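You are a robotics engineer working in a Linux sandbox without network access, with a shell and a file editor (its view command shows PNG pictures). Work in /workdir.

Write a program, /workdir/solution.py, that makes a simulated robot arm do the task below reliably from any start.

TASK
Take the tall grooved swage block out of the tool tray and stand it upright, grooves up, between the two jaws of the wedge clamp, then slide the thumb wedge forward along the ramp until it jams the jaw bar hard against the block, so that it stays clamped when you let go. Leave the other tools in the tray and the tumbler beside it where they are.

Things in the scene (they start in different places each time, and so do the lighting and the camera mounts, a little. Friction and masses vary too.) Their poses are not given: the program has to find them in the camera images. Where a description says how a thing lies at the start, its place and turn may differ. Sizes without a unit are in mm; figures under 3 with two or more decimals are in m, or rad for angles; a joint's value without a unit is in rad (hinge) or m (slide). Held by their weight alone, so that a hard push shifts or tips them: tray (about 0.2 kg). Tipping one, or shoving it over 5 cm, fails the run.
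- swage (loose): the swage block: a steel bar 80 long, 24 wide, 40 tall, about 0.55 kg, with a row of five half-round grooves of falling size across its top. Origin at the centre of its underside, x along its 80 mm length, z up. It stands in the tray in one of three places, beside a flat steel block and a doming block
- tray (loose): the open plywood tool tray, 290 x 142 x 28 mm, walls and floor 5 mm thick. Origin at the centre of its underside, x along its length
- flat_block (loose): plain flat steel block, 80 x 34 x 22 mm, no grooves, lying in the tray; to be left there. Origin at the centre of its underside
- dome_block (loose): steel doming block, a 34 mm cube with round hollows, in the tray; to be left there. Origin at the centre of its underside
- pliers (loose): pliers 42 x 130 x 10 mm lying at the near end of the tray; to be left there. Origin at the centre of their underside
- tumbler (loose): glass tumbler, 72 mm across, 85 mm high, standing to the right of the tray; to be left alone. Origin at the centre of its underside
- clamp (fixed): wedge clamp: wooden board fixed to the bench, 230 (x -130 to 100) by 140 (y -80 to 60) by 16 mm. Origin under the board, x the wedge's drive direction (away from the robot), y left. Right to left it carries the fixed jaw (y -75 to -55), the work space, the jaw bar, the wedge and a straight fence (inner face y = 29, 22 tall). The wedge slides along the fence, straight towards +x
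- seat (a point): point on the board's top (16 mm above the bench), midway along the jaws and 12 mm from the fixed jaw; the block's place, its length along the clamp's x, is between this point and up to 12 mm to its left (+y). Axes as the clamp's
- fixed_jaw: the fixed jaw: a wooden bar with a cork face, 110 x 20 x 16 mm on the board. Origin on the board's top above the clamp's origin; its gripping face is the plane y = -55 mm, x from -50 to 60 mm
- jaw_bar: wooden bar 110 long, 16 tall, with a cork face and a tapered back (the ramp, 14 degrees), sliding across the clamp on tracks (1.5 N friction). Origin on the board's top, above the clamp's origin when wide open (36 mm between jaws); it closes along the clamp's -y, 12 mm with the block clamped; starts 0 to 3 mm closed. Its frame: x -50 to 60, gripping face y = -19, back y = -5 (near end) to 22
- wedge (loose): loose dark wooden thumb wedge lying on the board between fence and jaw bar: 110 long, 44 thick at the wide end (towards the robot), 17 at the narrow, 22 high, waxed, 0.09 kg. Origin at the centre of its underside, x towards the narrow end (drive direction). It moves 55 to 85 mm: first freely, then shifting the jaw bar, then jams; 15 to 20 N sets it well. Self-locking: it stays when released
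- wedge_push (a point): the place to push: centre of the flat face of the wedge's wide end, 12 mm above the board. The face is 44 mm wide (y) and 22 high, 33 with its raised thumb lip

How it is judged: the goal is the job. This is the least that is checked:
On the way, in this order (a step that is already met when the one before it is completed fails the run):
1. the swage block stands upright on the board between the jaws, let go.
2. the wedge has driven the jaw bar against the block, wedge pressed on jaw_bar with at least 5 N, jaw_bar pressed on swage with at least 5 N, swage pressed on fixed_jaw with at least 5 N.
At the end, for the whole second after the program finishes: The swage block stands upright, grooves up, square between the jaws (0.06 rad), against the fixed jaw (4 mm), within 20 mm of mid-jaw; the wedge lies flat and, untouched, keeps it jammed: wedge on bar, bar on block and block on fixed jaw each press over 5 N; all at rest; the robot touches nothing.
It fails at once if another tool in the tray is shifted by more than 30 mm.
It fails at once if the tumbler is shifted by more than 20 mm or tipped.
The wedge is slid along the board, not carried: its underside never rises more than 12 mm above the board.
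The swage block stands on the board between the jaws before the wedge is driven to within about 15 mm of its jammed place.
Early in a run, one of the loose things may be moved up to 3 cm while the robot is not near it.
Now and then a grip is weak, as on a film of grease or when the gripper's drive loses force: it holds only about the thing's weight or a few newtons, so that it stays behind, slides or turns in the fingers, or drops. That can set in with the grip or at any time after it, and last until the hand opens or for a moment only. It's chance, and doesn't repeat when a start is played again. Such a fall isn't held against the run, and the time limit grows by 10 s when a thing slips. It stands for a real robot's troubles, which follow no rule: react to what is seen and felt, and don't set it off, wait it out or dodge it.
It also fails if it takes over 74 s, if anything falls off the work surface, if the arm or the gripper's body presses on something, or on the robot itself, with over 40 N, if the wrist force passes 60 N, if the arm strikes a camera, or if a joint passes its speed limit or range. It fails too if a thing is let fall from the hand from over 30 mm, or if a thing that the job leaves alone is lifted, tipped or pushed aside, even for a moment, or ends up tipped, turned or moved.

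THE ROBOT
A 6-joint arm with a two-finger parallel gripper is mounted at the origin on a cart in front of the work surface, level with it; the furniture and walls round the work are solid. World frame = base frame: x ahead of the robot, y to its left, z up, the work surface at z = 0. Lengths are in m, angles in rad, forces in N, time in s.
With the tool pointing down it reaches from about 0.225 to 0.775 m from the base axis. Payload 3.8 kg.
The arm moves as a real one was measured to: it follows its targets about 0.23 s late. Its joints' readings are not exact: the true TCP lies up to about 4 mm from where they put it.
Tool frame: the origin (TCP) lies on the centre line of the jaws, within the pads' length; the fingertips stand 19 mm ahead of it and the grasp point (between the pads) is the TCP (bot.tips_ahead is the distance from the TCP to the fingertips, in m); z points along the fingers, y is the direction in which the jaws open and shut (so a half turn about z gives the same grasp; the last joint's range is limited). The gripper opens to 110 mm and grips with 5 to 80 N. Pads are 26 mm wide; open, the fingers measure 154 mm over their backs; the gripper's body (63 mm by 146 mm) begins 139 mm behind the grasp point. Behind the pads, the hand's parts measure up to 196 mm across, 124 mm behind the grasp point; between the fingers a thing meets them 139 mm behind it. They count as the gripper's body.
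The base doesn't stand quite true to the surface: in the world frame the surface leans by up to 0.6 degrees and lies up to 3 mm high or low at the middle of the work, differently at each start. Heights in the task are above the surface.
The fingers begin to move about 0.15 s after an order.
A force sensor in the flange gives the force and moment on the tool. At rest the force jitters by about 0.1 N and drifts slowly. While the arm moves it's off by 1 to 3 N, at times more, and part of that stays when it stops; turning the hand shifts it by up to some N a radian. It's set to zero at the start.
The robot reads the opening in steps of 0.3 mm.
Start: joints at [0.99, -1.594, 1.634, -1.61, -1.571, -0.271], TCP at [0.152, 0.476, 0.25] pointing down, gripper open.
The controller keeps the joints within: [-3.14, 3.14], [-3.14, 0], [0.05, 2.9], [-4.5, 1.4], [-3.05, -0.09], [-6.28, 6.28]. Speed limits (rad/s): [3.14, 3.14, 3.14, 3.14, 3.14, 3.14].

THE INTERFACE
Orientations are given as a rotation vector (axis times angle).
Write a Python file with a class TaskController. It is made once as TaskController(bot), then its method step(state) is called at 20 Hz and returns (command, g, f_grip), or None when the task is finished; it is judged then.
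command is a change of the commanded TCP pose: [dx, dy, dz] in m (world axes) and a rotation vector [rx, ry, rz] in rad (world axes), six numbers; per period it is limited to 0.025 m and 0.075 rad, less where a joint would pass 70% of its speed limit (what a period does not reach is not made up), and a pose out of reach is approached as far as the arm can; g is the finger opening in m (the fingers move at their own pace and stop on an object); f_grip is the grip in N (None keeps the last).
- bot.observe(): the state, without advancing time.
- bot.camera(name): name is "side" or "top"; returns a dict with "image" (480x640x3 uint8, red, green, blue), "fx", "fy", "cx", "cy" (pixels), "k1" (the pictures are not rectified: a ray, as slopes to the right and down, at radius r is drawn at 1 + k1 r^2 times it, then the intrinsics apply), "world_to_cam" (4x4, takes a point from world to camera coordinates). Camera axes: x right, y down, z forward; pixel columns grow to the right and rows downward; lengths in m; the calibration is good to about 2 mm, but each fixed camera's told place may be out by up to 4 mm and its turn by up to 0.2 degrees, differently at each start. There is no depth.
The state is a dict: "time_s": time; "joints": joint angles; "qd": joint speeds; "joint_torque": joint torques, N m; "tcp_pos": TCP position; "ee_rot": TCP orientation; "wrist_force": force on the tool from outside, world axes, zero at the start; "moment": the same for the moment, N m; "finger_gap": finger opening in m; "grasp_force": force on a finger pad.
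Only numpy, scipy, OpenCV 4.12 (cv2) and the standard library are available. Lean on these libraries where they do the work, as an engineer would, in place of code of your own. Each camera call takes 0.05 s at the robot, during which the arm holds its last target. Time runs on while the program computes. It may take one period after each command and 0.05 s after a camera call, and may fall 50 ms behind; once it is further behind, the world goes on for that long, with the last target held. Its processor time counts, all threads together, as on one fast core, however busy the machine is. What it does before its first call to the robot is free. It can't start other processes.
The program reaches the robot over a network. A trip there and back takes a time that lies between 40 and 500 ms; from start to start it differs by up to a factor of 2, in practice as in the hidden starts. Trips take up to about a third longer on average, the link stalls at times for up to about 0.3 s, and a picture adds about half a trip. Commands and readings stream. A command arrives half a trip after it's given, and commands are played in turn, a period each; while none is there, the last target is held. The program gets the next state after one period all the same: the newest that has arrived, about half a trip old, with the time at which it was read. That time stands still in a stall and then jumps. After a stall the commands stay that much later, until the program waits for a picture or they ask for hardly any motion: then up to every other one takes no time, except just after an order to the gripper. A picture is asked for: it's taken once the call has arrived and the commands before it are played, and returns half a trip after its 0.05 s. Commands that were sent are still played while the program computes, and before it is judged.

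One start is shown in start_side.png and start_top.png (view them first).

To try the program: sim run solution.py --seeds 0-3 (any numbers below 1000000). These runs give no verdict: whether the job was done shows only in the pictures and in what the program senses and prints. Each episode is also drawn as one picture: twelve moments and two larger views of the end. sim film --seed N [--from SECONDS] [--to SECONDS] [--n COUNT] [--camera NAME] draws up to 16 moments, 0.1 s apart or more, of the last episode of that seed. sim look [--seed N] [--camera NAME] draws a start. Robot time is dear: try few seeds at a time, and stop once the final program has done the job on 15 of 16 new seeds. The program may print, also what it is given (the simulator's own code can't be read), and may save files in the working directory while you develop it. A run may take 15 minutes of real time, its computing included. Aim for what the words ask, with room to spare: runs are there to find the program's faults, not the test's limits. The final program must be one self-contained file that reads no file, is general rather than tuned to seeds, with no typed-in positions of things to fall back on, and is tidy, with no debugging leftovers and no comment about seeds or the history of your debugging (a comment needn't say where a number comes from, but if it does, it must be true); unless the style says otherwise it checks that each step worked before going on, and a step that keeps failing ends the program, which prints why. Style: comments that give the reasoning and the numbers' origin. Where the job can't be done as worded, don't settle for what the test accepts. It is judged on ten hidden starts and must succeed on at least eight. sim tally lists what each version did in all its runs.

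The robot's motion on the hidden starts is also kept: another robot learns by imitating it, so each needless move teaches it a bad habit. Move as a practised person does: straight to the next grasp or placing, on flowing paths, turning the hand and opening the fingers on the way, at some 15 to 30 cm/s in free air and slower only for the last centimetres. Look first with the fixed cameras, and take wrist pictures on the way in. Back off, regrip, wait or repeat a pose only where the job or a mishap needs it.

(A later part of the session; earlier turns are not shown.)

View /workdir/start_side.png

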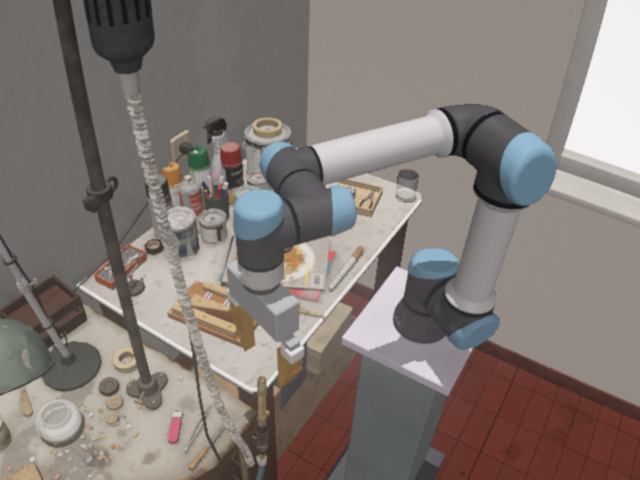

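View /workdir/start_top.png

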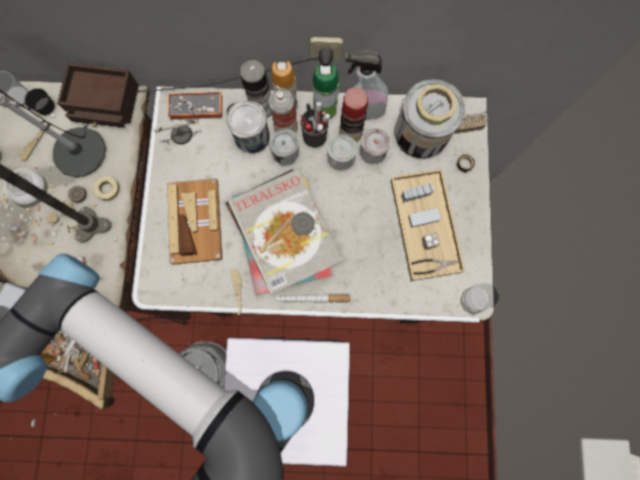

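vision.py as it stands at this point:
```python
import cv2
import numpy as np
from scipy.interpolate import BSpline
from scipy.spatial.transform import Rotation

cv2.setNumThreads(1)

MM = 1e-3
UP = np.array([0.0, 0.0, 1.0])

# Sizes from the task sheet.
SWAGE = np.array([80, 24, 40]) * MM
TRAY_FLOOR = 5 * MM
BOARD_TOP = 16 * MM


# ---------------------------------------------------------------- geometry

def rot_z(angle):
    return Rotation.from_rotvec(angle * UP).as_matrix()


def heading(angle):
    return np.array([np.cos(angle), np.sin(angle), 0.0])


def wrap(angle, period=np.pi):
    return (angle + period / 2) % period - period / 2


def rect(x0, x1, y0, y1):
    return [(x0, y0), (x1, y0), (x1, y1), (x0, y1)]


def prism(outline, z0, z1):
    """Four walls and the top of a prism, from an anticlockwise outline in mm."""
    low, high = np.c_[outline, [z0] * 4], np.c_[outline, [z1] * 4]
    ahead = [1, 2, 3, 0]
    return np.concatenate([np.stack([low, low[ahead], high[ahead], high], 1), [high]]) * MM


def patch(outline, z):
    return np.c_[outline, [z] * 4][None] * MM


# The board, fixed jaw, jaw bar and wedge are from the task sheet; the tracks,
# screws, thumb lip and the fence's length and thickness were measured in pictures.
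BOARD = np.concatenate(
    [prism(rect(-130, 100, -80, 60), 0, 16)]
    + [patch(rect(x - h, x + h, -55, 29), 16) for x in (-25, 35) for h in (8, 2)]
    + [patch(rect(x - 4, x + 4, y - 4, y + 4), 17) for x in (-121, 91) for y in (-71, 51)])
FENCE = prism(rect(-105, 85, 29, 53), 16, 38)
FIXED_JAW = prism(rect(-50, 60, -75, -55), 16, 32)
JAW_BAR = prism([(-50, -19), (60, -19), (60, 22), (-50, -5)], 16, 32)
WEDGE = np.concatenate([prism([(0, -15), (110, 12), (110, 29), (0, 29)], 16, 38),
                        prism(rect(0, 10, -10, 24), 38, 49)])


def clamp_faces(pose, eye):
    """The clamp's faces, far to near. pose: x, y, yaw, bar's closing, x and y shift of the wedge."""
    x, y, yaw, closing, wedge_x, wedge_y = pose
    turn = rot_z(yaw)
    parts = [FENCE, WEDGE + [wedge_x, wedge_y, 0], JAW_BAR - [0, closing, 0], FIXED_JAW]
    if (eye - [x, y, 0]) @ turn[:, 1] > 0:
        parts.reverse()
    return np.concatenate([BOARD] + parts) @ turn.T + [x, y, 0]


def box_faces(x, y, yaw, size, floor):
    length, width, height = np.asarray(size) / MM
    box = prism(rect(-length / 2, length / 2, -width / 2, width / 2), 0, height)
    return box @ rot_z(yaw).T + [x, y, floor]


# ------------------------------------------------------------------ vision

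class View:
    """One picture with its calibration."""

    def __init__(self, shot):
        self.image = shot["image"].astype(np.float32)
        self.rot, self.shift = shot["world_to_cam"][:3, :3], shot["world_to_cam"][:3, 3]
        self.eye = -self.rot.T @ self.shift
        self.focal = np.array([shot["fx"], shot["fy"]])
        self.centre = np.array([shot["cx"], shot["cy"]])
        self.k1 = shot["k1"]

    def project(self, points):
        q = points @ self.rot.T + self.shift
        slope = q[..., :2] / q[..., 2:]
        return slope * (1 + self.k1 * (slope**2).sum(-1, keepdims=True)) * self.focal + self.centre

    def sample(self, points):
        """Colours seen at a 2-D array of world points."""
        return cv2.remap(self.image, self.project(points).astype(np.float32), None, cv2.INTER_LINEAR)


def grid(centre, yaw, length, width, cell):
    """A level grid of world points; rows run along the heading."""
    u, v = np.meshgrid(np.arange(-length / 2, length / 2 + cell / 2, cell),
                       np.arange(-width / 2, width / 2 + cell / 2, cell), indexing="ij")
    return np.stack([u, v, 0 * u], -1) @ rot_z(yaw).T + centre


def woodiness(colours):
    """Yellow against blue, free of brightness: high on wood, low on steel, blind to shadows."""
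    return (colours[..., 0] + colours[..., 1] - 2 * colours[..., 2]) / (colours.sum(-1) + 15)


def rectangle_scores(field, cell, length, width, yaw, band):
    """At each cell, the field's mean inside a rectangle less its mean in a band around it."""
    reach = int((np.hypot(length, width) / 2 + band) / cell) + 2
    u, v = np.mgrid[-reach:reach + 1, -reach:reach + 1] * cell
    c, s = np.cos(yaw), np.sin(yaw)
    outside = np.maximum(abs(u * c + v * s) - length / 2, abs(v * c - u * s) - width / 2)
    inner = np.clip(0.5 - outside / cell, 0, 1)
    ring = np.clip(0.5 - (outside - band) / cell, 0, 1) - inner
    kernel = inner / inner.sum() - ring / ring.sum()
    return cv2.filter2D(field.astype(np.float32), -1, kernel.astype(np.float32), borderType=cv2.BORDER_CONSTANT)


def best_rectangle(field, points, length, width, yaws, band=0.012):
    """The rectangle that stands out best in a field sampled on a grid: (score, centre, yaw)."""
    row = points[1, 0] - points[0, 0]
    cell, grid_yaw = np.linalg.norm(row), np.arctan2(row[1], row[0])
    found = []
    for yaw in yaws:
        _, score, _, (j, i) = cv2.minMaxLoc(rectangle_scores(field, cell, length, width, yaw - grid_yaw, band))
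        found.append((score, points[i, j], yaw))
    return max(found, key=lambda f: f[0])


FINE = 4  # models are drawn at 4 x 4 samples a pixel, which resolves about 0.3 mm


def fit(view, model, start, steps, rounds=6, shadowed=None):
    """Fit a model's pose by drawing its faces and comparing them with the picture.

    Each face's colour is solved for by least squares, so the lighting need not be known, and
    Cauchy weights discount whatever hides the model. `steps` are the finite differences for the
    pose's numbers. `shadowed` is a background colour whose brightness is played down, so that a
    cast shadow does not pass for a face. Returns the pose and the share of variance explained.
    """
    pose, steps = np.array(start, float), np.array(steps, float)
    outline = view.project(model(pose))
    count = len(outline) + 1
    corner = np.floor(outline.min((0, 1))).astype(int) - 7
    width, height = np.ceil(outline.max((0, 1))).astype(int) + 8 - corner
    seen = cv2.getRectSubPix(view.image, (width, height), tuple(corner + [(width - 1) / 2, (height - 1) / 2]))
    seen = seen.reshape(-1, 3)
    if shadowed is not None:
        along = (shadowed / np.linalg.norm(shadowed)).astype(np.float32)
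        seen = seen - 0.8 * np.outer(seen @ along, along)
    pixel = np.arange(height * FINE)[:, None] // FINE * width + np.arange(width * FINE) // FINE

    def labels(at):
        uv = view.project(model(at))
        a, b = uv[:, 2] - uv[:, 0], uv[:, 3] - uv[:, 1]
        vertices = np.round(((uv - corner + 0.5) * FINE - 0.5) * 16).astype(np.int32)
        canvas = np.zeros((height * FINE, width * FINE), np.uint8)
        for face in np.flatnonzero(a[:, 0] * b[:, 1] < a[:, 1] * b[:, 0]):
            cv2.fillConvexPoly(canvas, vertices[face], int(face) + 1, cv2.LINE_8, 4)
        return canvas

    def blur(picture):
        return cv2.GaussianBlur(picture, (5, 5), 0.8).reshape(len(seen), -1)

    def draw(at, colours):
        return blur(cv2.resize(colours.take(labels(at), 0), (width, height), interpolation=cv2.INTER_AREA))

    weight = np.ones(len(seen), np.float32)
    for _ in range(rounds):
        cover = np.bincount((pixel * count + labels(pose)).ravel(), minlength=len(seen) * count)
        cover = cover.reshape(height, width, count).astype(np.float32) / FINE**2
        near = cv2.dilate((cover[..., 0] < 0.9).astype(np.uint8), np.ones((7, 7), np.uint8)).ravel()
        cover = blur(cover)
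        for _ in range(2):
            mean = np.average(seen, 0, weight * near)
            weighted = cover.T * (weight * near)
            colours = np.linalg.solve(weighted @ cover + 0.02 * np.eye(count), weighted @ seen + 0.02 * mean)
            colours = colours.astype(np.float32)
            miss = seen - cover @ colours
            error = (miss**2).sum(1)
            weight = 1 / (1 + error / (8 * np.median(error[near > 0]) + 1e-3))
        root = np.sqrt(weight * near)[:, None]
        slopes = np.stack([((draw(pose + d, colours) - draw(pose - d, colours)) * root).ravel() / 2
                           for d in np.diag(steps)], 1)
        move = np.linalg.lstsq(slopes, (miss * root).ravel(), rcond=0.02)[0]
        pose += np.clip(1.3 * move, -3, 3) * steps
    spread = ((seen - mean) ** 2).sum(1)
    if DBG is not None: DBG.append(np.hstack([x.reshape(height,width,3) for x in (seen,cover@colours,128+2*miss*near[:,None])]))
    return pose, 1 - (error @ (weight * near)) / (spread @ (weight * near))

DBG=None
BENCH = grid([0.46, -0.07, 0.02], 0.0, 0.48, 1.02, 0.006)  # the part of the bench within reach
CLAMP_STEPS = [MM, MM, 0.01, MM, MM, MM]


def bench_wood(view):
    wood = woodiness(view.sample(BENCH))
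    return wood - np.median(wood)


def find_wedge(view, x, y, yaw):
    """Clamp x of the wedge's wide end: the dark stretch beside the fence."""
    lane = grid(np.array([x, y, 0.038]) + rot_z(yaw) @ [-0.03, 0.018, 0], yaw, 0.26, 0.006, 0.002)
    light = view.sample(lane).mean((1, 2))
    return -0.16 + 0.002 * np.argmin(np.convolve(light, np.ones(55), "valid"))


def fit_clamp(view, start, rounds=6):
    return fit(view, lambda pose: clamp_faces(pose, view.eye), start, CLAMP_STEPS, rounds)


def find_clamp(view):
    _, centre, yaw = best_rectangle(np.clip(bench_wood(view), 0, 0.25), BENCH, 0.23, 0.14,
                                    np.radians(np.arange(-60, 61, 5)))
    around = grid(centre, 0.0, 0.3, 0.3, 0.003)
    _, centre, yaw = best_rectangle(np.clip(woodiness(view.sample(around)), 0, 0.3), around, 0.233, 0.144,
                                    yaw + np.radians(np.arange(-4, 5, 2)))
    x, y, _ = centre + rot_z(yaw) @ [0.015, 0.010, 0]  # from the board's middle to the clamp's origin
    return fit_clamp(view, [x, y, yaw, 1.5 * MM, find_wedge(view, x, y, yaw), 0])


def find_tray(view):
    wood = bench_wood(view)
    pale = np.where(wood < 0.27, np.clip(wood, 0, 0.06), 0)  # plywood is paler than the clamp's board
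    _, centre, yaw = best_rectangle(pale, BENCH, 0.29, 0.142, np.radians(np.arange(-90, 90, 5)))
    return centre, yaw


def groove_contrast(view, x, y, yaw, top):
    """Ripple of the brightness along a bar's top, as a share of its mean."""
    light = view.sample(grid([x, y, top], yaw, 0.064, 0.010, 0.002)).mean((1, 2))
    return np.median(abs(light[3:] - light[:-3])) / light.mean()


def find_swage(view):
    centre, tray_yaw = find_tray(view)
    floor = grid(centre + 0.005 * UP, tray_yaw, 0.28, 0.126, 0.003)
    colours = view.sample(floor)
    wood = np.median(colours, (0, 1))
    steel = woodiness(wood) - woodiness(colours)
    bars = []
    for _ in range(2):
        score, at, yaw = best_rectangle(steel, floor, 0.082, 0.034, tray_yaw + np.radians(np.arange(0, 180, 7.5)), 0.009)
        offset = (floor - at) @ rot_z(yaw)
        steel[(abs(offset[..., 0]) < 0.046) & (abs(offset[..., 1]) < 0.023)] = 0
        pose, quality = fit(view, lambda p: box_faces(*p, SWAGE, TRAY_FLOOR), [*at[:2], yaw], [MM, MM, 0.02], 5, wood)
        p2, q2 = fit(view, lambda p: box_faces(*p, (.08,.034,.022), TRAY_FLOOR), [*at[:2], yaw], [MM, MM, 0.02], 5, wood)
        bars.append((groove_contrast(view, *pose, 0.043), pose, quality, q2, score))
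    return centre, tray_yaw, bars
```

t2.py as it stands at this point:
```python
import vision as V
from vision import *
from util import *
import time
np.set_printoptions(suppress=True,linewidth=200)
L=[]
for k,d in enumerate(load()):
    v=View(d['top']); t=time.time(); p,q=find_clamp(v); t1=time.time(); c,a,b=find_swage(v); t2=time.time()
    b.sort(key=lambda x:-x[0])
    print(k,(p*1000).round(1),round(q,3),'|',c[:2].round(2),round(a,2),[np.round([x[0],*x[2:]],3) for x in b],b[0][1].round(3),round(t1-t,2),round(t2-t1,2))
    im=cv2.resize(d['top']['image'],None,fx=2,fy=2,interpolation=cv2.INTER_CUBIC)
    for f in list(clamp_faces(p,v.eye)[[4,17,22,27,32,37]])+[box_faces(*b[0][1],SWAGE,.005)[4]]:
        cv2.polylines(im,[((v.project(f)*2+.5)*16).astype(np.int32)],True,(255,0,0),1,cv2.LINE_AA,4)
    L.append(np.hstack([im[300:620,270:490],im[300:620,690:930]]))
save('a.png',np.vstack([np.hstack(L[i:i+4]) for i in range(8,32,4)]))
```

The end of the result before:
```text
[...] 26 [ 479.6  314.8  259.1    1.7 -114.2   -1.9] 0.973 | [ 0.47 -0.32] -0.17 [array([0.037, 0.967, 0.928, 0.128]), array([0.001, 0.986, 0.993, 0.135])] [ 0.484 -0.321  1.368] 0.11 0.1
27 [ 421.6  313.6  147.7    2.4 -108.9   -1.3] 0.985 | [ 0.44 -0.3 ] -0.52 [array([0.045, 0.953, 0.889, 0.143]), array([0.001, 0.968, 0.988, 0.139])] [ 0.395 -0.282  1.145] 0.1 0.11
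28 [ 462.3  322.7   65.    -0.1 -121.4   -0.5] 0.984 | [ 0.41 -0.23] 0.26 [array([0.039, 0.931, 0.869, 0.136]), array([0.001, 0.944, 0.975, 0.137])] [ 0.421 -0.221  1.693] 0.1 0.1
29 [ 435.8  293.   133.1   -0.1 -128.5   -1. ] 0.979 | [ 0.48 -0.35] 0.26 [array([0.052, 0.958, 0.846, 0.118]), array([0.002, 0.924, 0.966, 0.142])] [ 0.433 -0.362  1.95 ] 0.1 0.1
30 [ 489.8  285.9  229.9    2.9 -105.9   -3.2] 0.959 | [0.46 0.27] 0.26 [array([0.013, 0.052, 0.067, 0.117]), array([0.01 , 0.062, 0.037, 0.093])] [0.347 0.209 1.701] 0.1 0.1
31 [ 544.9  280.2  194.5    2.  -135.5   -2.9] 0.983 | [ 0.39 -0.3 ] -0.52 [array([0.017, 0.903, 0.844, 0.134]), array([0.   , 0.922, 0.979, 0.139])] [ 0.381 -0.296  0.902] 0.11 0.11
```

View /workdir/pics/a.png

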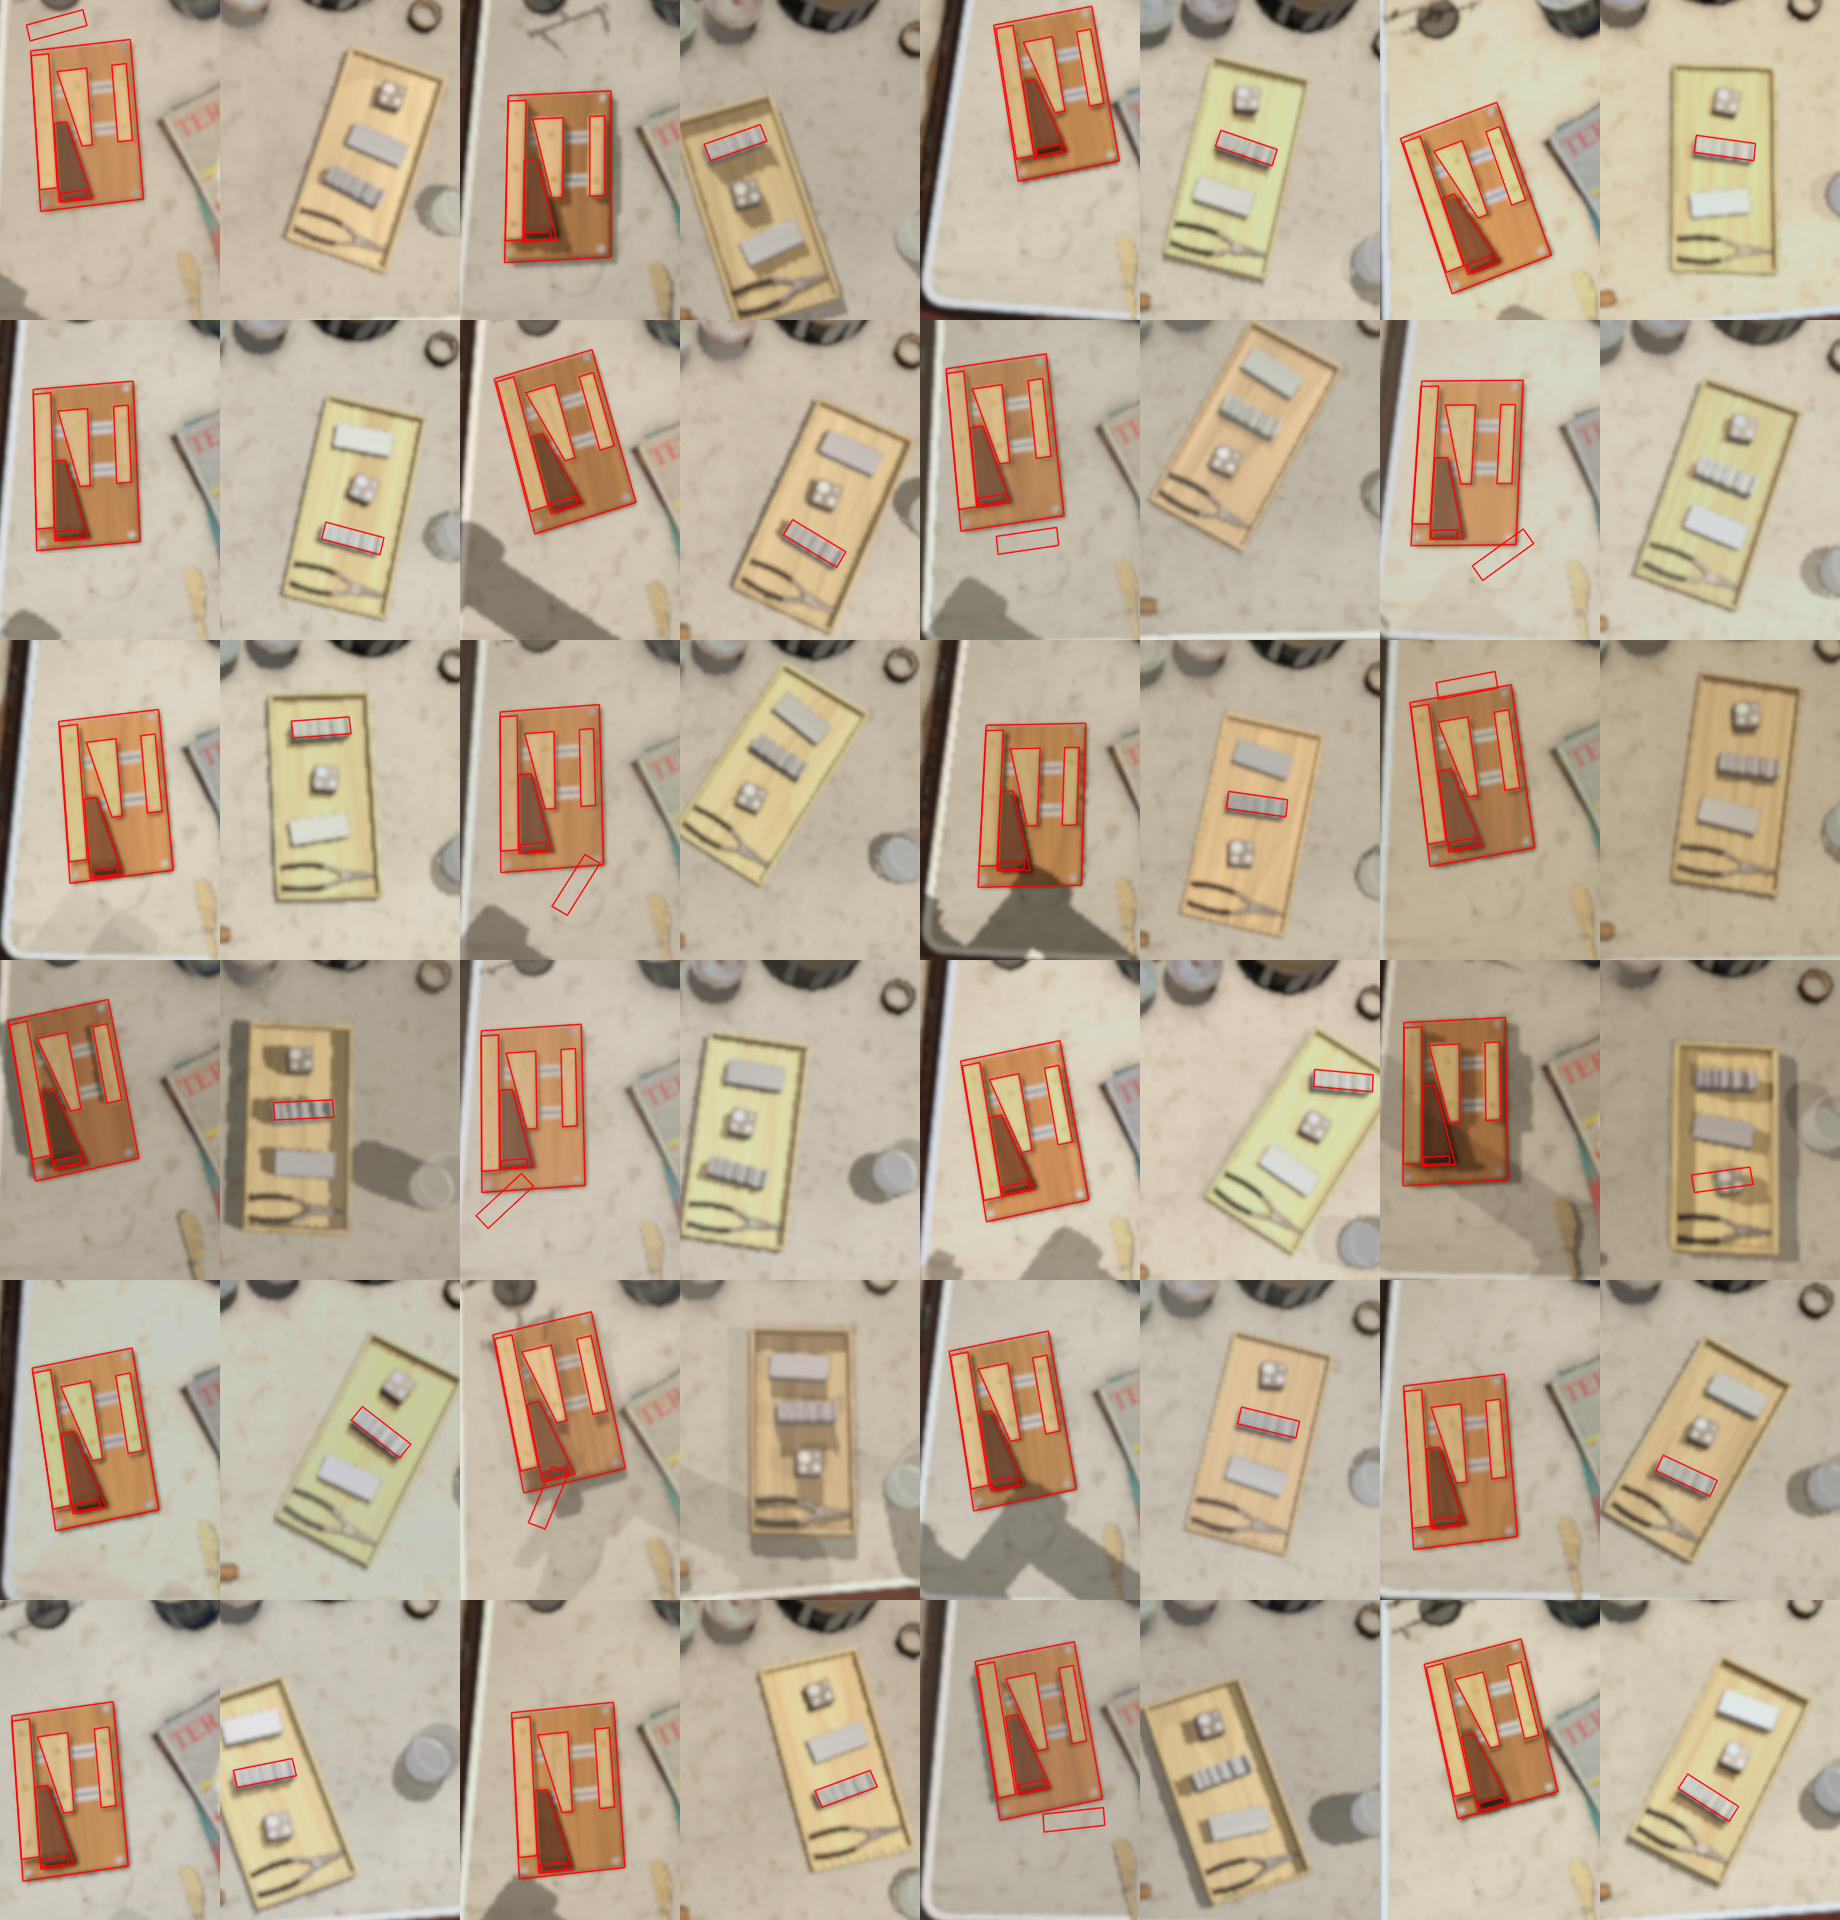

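```bash
cd /workdir; python3 - <<'E'
s=open('vision.py').read()
s=s.replace('''def find_tray(view):
    wood = bench_wood(view)
    pale = np.where(wood < 0.27, np.clip(wood, 0, 0.06), 0)  # plywood is paler than the clamp's board
''','''def find_tray(view, clamp):
    wood = bench_wood(view)
    pale = np.where(wood < 0.3, np.clip(wood, 0, 0.13), 0)  # stronger yellows are print, not plywood
    pale[np.linalg.norm(BENCH[..., :2] - clamp[:2], axis=-1) < 0.17] = 0
''').replace("def find_swage(view):\n    centre, tray_yaw = find_tray(view)","def find_swage(view,clamp):\n    centre, tray_yaw = find_tray(view,clamp)")
open('vision.py','w').write(s)
E
sed -i 's/find_swage(v)/find_swage(v,p)/' t2.py; OMP_NUM_THREADS=1 python3 t2.py | cut -d'|' -f2
cat > watch.py <<'E'
import numpy as np, cv2
class TaskController:
    def __init__(s,bot): s.bot=bot; s.last=None; s.n=0
    def step(s,st):
        if s.n%6==0:
            im=cv2.GaussianBlur(s.bot.camera('top')['image'].astype(np.float32),(3,3),0)
            if s.last is not None:
                m=np.abs(im-s.last).max(-1)>15
                if m.sum()>10: v,u=np.nonzero(m); print(round(st['time_s'],2),m.sum(),u.min(),u.max(),v.min(),v.max())
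            s.last=im
        s.n+=1
        return None if st['time_s']>7 else (np.zeros(6),.11,None)
E
sim run watch.py --seeds 0-9 | grep -v -e peaks -e drawn
```

```text
 [ 0.42 -0.28] -0.44 [array([0.082, 0.86 , 0.764, 0.119]), array([0.001, 0.939, 0.966, 0.129])] [ 0.51  -0.307  1.36 ] 0.1 0.1
 [ 0.46 -0.36] -0.52 [array([0.032, 0.964, 0.941, 0.142]), array([0.001, 0.971, 0.99 , 0.14 ])] [ 0.414 -0.34   0.881] 0.12 0.11
 [ 0.41 -0.29] -0.44 [array([0.016, 0.975, 0.927, 0.134]), array([0.001, 0.978, 0.988, 0.144])] [ 0.369 -0.266  1.032] 0.11 0.11
 [ 0.45 -0.27] -0.26 [array([0.028, 0.967, 0.922, 0.136]), array([0.002, 0.982, 0.991, 0.141])] [ 0.473 -0.283  1.457] 0.09 0.11
 [ 0.44 -0.32] -0.7 [array([0.03 , 0.93 , 0.865, 0.118]), array([0.002, 0.943, 0.966, 0.13 ])] [ 0.461 -0.333  0.81 ] 0.1 0.11
 [ 0.38 -0.35] -0.09 [array([0.047, 0.946, 0.822, 0.093]), array([0.001, 0.955, 0.979, 0.112])] [ 0.33  -0.34   1.709] 0.1 0.1
 [ 0.42 -0.32] -0.7 [array([0.023, 0.945, 0.876, 0.122]), array([0.001, 0.96 , 0.982, 0.13 ])] [ 0.387 -0.289  0.796] 0.1 0.11
 [ 0.46 -0.24] 0.0 [array([0.051, 0.894, 0.803, 0.109]), array([0.001, 0.883, 0.944, 0.12 ])] [ 0.477 -0.234  1.438] 0.1 0.1
 [ 0.45 -0.37] -0.35 [array([0.032, 0.954, 0.889, 0.127]), array([0.001, 0.965, 0.978, 0.135])] [ 0.406 -0.348  1.06 ] 0.1 0.11
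 [ 0.41 -0.24] 0.26 [array([0.037, 0.932, 0.848, 0.147]), array([0.002, 0.886, 0.977, 0.15 ])] [ 0.488 -0.215  1.931] 0.09 0.11
 [ 0.47 -0.26] -0.17 [array([0.022, 0.914, 0.866, 0.113]), array([0.002, 0.938, 0.971, 0.112])] [ 0.485 -0.271  1.309] 0.1 0.11
 [ 0.43 -0.33] -0.09 [array([0.038, 0.914, 0.808, 0.116]), array([0.   , 0.952, 0.978, 0.139])] [ 0.448 -0.326  1.329] 0.12 0.1
 [ 0.42 -0.34] -0.26 [array([0.035, 0.91 , 0.816, 0.131]), array([0.001, 0.925, 0.965, 0.126])] [ 0.374 -0.331  1.318] 0.09 0.1
 [ 0.42 -0.33] -0.44 [array([0.059, 0.956, 0.892, 0.131]), array([0.002, 0.982, 0.99 , 0.131])] [ 0.377 -0.315  1.01 ] 0.11 0.11
 [ 0.5  -0.29] -0.52 [array([0.014, 0.968, 0.931, 0.117]), array([0.001, 0.975, 0.99 , 0.118])] [ 0.516 -0.289  1.02 ] 0.1 0.11
 [ 0.45 -0.3 ] -0.26 [array([0.038, 0.94 , 0.848, 0.118]), array([0.001, 0.977, 0.988, 0.144])] [ 0.466 -0.302  1.21 ] 0.09 0.11
 [ 0.46 -0.29] 0.09 [array([0.044, 0.928, 0.854, 0.112]), array([0.001, 0.94 , 0.979, 0.114])] [ 0.549 -0.28   1.676] 0.09 0.1
 [ 0.5  -0.27] -0.61 [array([0.022, 0.935, 0.856, 0.118]), array([0.001, 0.935, 0.967, 0.123])] [ 0.517 -0.284  0.928] 0.09 0.11
 [ 0.44 -0.29] -0.17 [array([0.036, 0.971, 0.935, 0.143]), array([0.001, 0.982, 0.992, 0.147])] [ 0.455 -0.29   1.48 ] 0.09 0.1
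 [ 0.46 -0.33] -0.17 [array([0.038, 0.958, 0.899, 0.124]), array([0.003, 0.971, 0.988, 0.133])] [ 0.475 -0.341  1.405] 0.1 0.1
 [ 0.44 -0.27] -0.09 [array([0.189, 0.788, 0.77 , 0.141]), array([0.001, 0.88 , 0.953, 0.143])] [ 0.457 -0.278  1.603] 0.11 0.1
 [ 0.45 -0.25] -0.17 [array([0.043, 0.923, 0.837, 0.103]), array([0.002, 0.935, 0.971, 0.112])] [ 0.4   -0.232  1.315] 0.09 0.1
 [ 0.45 -0.37] -0.52 [array([0.038, 0.896, 0.77 , 0.103]), array([0.   , 0.956, 0.976, 0.114])] [ 0.531 -0.421  1.505] 0.11 0.11
 [ 0.42 -0.34] 0.0 [array([0.154, 0.879, 0.802, 0.154]), array([0.001, 0.924, 0.96 , 0.158])] [ 0.509 -0.344  1.548] 0.09 0.1
 [ 0.43 -0.33] -0.52 [array([0.053, 0.92 , 0.877, 0.14 ]), array([0.   , 0.96 , 0.982, 0.137])] [ 0.444 -0.341  0.884] 0.11 0.11
 [ 0.44 -0.33] -0.09 [array([0.023, 0.919, 0.842, 0.121]), array([0.001, 0.928, 0.965, 0.116])] [ 0.459 -0.338  1.491] 0.11 0.1
 [ 0.47 -0.32] -0.17 [array([0.037, 0.967, 0.928, 0.128]), array([0.001, 0.986, 0.993, 0.135])] [ 0.484 -0.321  1.368] 0.11 0.1
 [ 0.44 -0.3 ] -0.52 [array([0.045, 0.953, 0.889, 0.143]), array([0.001, 0.968, 0.988, 0.139])] [ 0.395 -0.282  1.145] 0.1 0.11
 [ 0.41 -0.23] 0.26 [array([0.039, 0.931, 0.869, 0.136]), array([0.001, 0.944, 0.975, 0.137])] [ 0.421 -0.221  1.693] 0.1 0.1
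 [ 0.48 -0.35] 0.26 [array([0.052, 0.958, 0.846, 0.118]), array([0.002, 0.924, 0.966, 0.142])] [ 0.433 -0.362  1.95 ] 0.1 0.1
 [ 0.4  -0.26] 0.35 [array([0.112, 0.914, 0.791, 0.128]), array([0.002, 0.938, 0.988, 0.149])] [ 0.421 -0.253  1.946] 0.11 0.1
 [ 0.42 -0.32] -0.52 [array([0.015, 0.902, 0.837, 0.137]), array([0.   , 0.947, 0.98 , 0.155])] [ 0.381 -0.296  0.907] 0.11 0.11
seed 0: ran (8.53 s)
seed 1: ran (8.51 s)
seed 2: ran (8.35 s)
seed 3: ran (8.47 s)
seed 4: ran (8.41 s)
seed 5: ran (8.37 s)
seed 6: ran (8.38 s)
seed 7: ran (8.49 s)
seed 8: ran (8.42 s)
seed 9: ran (8.6 s)
10 run
```

```bash
cd /workdir; python3 - <<'E'
s=open('vision.py').read()
i=s.index('def find_swage')
s=s[:i]+'''def fit_swage(view, at, yaw, wood):
    return fit(view, lambda pose: box_faces(*pose, SWAGE, TRAY_FLOOR), [*at[:2], yaw], [MM, MM, 0.02], 5, wood)


def find_swage(view, floor, yaws):
    """The grooved one of the steel bars on a stretch of the tray's floor: (x, y, yaw), or None."""
    colours = view.sample(floor)
    wood = np.median(colours, (0, 1))
    steel = woodiness(wood) - woodiness(colours)
    for _ in range(3):
        _, at, yaw = best_rectangle(steel, floor, 0.082, 0.034, yaws, 0.009)
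        offset = (floor - at) @ rot_z(yaw)
        steel[(abs(offset[..., 0]) < 0.046) & (abs(offset[..., 1]) < 0.023)] = 0
        pose, quality = fit_swage(view, at, yaw, wood)
        if quality > 0.6 and groove_contrast(view, *pose, 0.043) > 0.007:
            return pose
    return None
'''
open('vision.py','w').write(s)
E
cat > ctl.py <<'E'


# ------------------------------------------------------------------ motion

PERIOD = 0.05
CRUISE = 0.30
ACCEL = 0.7


def hand_down(yaw):
    x = heading(yaw)
    return Rotation.from_matrix(np.c_[x, np.cross(-UP, x), -UP])


def plan(knots, start_speed, end_speed):
    """Samples, a period apart, of a smooth curve through knots (x, y, z, speed limit, share of the turn)."""
    knots = np.array(knots, float)
    degree = min(2, len(knots) - 1)
    breaks = np.r_[[0] * degree, np.linspace(0, 1, len(knots) - degree + 1), [1] * degree]
    curve = BSpline(breaks, knots, degree)(np.linspace(0, 1, 400))
    ds = np.linalg.norm(np.diff(curve[:, :3], axis=0), axis=1) + 1e-7
    s = np.r_[0, np.cumsum(ds)]
    square = curve[:, 3] ** 2
    square[[0, -1]] = start_speed**2, end_speed**2
    gain = 2 * ACCEL * s
    square = np.minimum(np.minimum.accumulate(square - gain) + gain,
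                        np.minimum.accumulate((square + gain)[::-1])[::-1] - gain)
    speed = np.sqrt(np.maximum(square, 0))
    t = np.r_[0, np.cumsum(2 * ds / (speed[1:] + speed[:-1]))]
    times = np.linspace(0, t[-1], int(np.ceil(t[-1] / PERIOD)) + 1)[1:]
    return np.stack([np.interp(times, t, curve[:, k]) for k in (0, 1, 2, 4)], 1)


class TaskController:
    def __init__(self, bot):
        self.bot = bot
        self.state = bot.observe()
        self.pos = self.state["tcp_pos"].copy()
        self.rot = Rotation.from_rotvec(self.state["ee_rot"])
        self.opening, self.grip = 0.11, 50.0
        self.script = self.run()

    def step(self, state):
        self.state = state
        return next(self.script, None)

    def look(self, name):
        return View(self.bot.camera(name))

    def send(self, pos, rot=None):
        rot = self.rot if rot is None else rot
        command = np.r_[pos - self.pos, (rot * self.rot.inv()).as_rotvec()]
        self.pos, self.rot = np.array(pos), rot
        return command, self.opening, self.grip

    def hold(self, seconds):
        for _ in range(round(seconds / PERIOD)):
            yield self.send(self.pos)

    def yaw_near(self, yaw):
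        x = self.rot.apply([1, 0, 0]); now = np.arctan2(x[1], x[0])
        return now + wrap(yaw - now)

    def follow(self, knots, rot=None, v0=0.0, v1=0.0, until=None):
        r0 = self.rot
        turn = np.zeros(3) if rot is None else (rot * r0.inv()).as_rotvec()
        for *pos, share in plan([[*self.pos, knots[0][1], 0]] + [[*p, v, a] for p, v, a in knots], v0, v1):
            yield self.send(pos, Rotation.from_rotvec(turn * share) * r0)
            if until and until():
                return True
        return False

    def mark(self, *a): pass

    def run(self):
        top = self.look("top")
        clamp, q = find_clamp(top)
        centre, tray_yaw = find_tray(top, clamp)
        sw = find_swage(top, grid(centre + 0.005 * UP, tray_yaw, 0.28, 0.126, 0.003), tray_yaw + np.radians(np.arange(0, 180, 7.5)))
        self.mark('seen', clamp.round(4), sw.round(4))
        tips = self.bot.tips_ahead
        def way(sw):
            g = np.array([sw[0], sw[1], TRAY_FLOOR + 0.022 + tips])
            return g, [(g + 0.12 * UP, CRUISE, 1), (g + 0.035 * UP, 0.12, 1), (g, 0.05, 1)]
        g, last = way(sw)
        via = np.array([0.36, 0.15, 0.21])
        self.opening = 0.05
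        yield from self.follow([(via, CRUISE, .4)] + last, hand_down(self.yaw_near(sw[2])), until=lambda: self.pos[1] < sw[1] + 0.31)
        top2 = self.look("top")
        sw2 = find_swage(top2, grid([*sw[:2], 0.025], sw[2], 0.17, 0.12, 0.003), sw[2] + np.radians(np.arange(-20, 21, 10)))
        self.mark('again', None if sw2 is None else (sw2 - sw).round(4))
        sw = sw if sw2 is None else sw2
        g, last = way(sw)
        yield from self.follow(last, hand_down(self.yaw_near(sw[2])), v0=CRUISE)
        yield from self.hold(0.15)
        self.mark('close')
        self.opening = 0.0
        yield from self.hold(0.05)
        side = self.look("side")
        c2, q2 = fit_clamp(side, clamp, 8)
        self.mark('side', ((c2 - clamp)*1000).round(1), round(q2, 3))
        yield from self.hold(0.2)
        self.mark('lift')
        frame = rot_z(clamp[2]); origin = np.r_[(0.6*clamp[:2] + 0.4*c2[:2]), BOARD_TOP]
        at = lambda x, y, z: origin + frame @ [x, y, z]
        seat = at(0.005, -0.037 - clamp[3] / 2, 0.022 + tips)
        high = 0.115
        yield from self.follow([(np.r_[g[:2], high - .02], 0.2, 0), (np.r_[g[:2]+(seat-g)[:2]*.15, high], CRUISE, .05), (np.r_[seat[:2], high+.005], CRUISE, 1), (seat + 0.024 * UP, 0.1, 1)], hand_down(self.yaw_near(clamp[2])), v1=0.02)
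        yield from self.hold(0.4)
        self.look('side')
        self.mark('down')
        f0 = self.state['wrist_force'].copy()
        hit = yield from self.follow([(seat - 0.012 * UP, 0.02, 1)], until=lambda: self.state['wrist_force'][2] - f0[2] > 3.5)
        self.mark('hit', hit, ((self.state['tcp_pos'] - seat) * 1000).round(1))
        yield self.send(self.state['tcp_pos'] + 0.002*UP)
        yield from self.hold(0.5)
        f0 = self.state['wrist_force'].copy()
        hit = yield from self.follow([(self.pos - 0.02*frame[:,1], 0.008, 1)], until=lambda: (self.state['wrist_force'] - f0)@frame[:,1] > 3)
        self.mark('jaw', hit, (((self.state['tcp_pos'] - origin)@frame) * 1000).round(1))
        yield self.send(self.state['tcp_pos'] + 0.004*frame[:,1] - 0.0015*UP)
        yield from self.hold(0.4)
        self.opening = 0.04
        yield from self.hold(0.35)
        w = (clamp[4]+c2[4])/2
        self.mark('away')
        behind = at(w - 0.013 - 0.014, 0.005, 0.009 + tips)
        p0=self.pos.copy()
        def shut():
            if self.pos[2] > p0[2] + 0.035: self.opening = 0.0
        yield from self.follow([(self.pos + 0.055 * UP, 0.15, 0), (behind + 0.068 * UP, .25, 0), (behind, 0.08, 0)], until=shut)
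        yield from self.hold(0.3)
        self.look('side')
        self.mark('push')
        f0 = self.state['wrist_force'].copy()
        push = lambda: -(self.state['wrist_force'] - f0) @ frame[:, 0]
        hit = yield from self.follow([(at(-0.075, 0.005, 0.009 + tips), .06, 0)], v1=0.015, until=lambda: push() > 10)
        hit = yield from self.follow([(at(-0.035, 0.005, 0.009 + tips), .012, 0)], v0=0.012, until=lambda: push() > 14)
        self.mark('jam', hit, (((self.state['tcp_pos'] - origin)@frame) * 1000).round(1))
        yield from self.hold(0.5)
        yield from self.follow([(self.pos - 0.02*frame[:,0], .1, 0), (self.pos - 0.03*frame[:,0] + 0.1*UP, .2, 0)])
        yield from self.hold(0.3)
        self.look('side')
E
cat > hook.py <<'E'

import pickle, time as _t
_Base=TaskController
class _Bot:
    def __init__(s,b,o): s.b=b; s.o=o; s.tips_ahead=b.tips_ahead
    def observe(s): return s.b.observe()
    def camera(s,n):
        c=s.b.camera(n); s.o.pics.append((n,c,s.b.observe(),len(s.o.log))); return c
class TaskController(_Base):
    def __init__(s,bot):
        s.pics=[]; s.log=[]; s.marks=[]
        super().__init__(_Bot(bot,s))
    def mark(s,*a):
        s.marks.append((len(s.log),a)); print('%.2f'%s.state['time_s'],*a)
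    def step(s,st):
        r=super().step(st)
        s.log.append((st,s.pos.copy(),s.opening))
        if r is None:
            n='/workdir/data/run_%d.pkl'%(_t.time_ns()//1000%10**11); print(n)
            pickle.dump((s.log,s.pics,s.marks),open(n,'wb'))
        return r
E
cat vision.py ctl.py hook.py > dev.py; sim run dev.py --seeds 0-1
cat > show.py <<'E'
import pickle,sys,numpy as np
np.set_printoptions(suppress=True,linewidth=200)
log,pics,marks=pickle.load(open(sys.argv[1],'rb'))
a,b=map(float,sys.argv[2:4])
for i,(st,p,g) in enumerate(log):
    if not a<=st['time_s']<=b: continue
    for k,m in marks:
        if k==i: print('##',m[0])
    print('%.2f'%st['time_s'],(p*1000).round(1),((st['tcp_pos']-p)*1000).round(1),st['wrist_force'].round(1),st['moment'].round(2),round(st['finger_gap']*1000,1),round(st['grasp_force'],1))
E
```

```text
seed 0: ran (20.32 s, 0.33 s of it while the program computed)
  peaks (forces smoothed over 0.04 s; joint_speed as a share of its limit): {'wrist_N': 51.92, 'joint_speed': 0.47}
  printed:
    0.00 seen [ 4.334e-01  3.169e-01  4.900e-02  1.900e-03 -1.042e-01  1.000e-04] [ 0.4727 -0.2833  1.4568]
    2.26 again [ 0.0002 -0.0001 -0.0001]
    4.50 close
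    4.55 side [-7.8  4.3  4.9 -0.4  0.4  0.9] 0.965
    5.01 lift
    8.01 down
    9.45 hit True [-0.4 -0.1  3.7]
    11.25 jaw True [  4.2 -45.5  46.3]
    12.05 away
    13.85 push
    17.03 jam True [-56.3   5.1  27.6]
    /workdir/data/run_14144330417.pkl
seed 1: ran (21.8 s, 0.31 s of it while the program computed)
  peaks (forces smoothed over 0.04 s; joint_speed as a share of its limit): {'wrist_N': 47.86, 'joint_speed': 0.3}
  printed:
    0.00 seen [ 0.494   0.3097  0.3351  0.0007 -0.1183 -0.0013] [ 0.4145 -0.3395  0.8809]
    2.42 again [-0.0002 -0.0001  0.0024]
    4.63 close
    4.68 side [ 1.7 -4.3  2.9 -0.1  2.8  1.9] 0.959
    5.12 lift
    8.32 down
    10.02 hit True [ 0.   0.  -0.7]
    12.17 jaw True [  4.6 -47.2  41.7]
    12.96 away
    14.82 push
    18.52 jam True [-53.    5.   27.5]
    /workdir/data/run_14140726834.pkl
seed 0 drawn, picture: /workdir/pics/film_45_0.png
seed 1 drawn, picture: /workdir/pics/film_45_1.png
2 run
```

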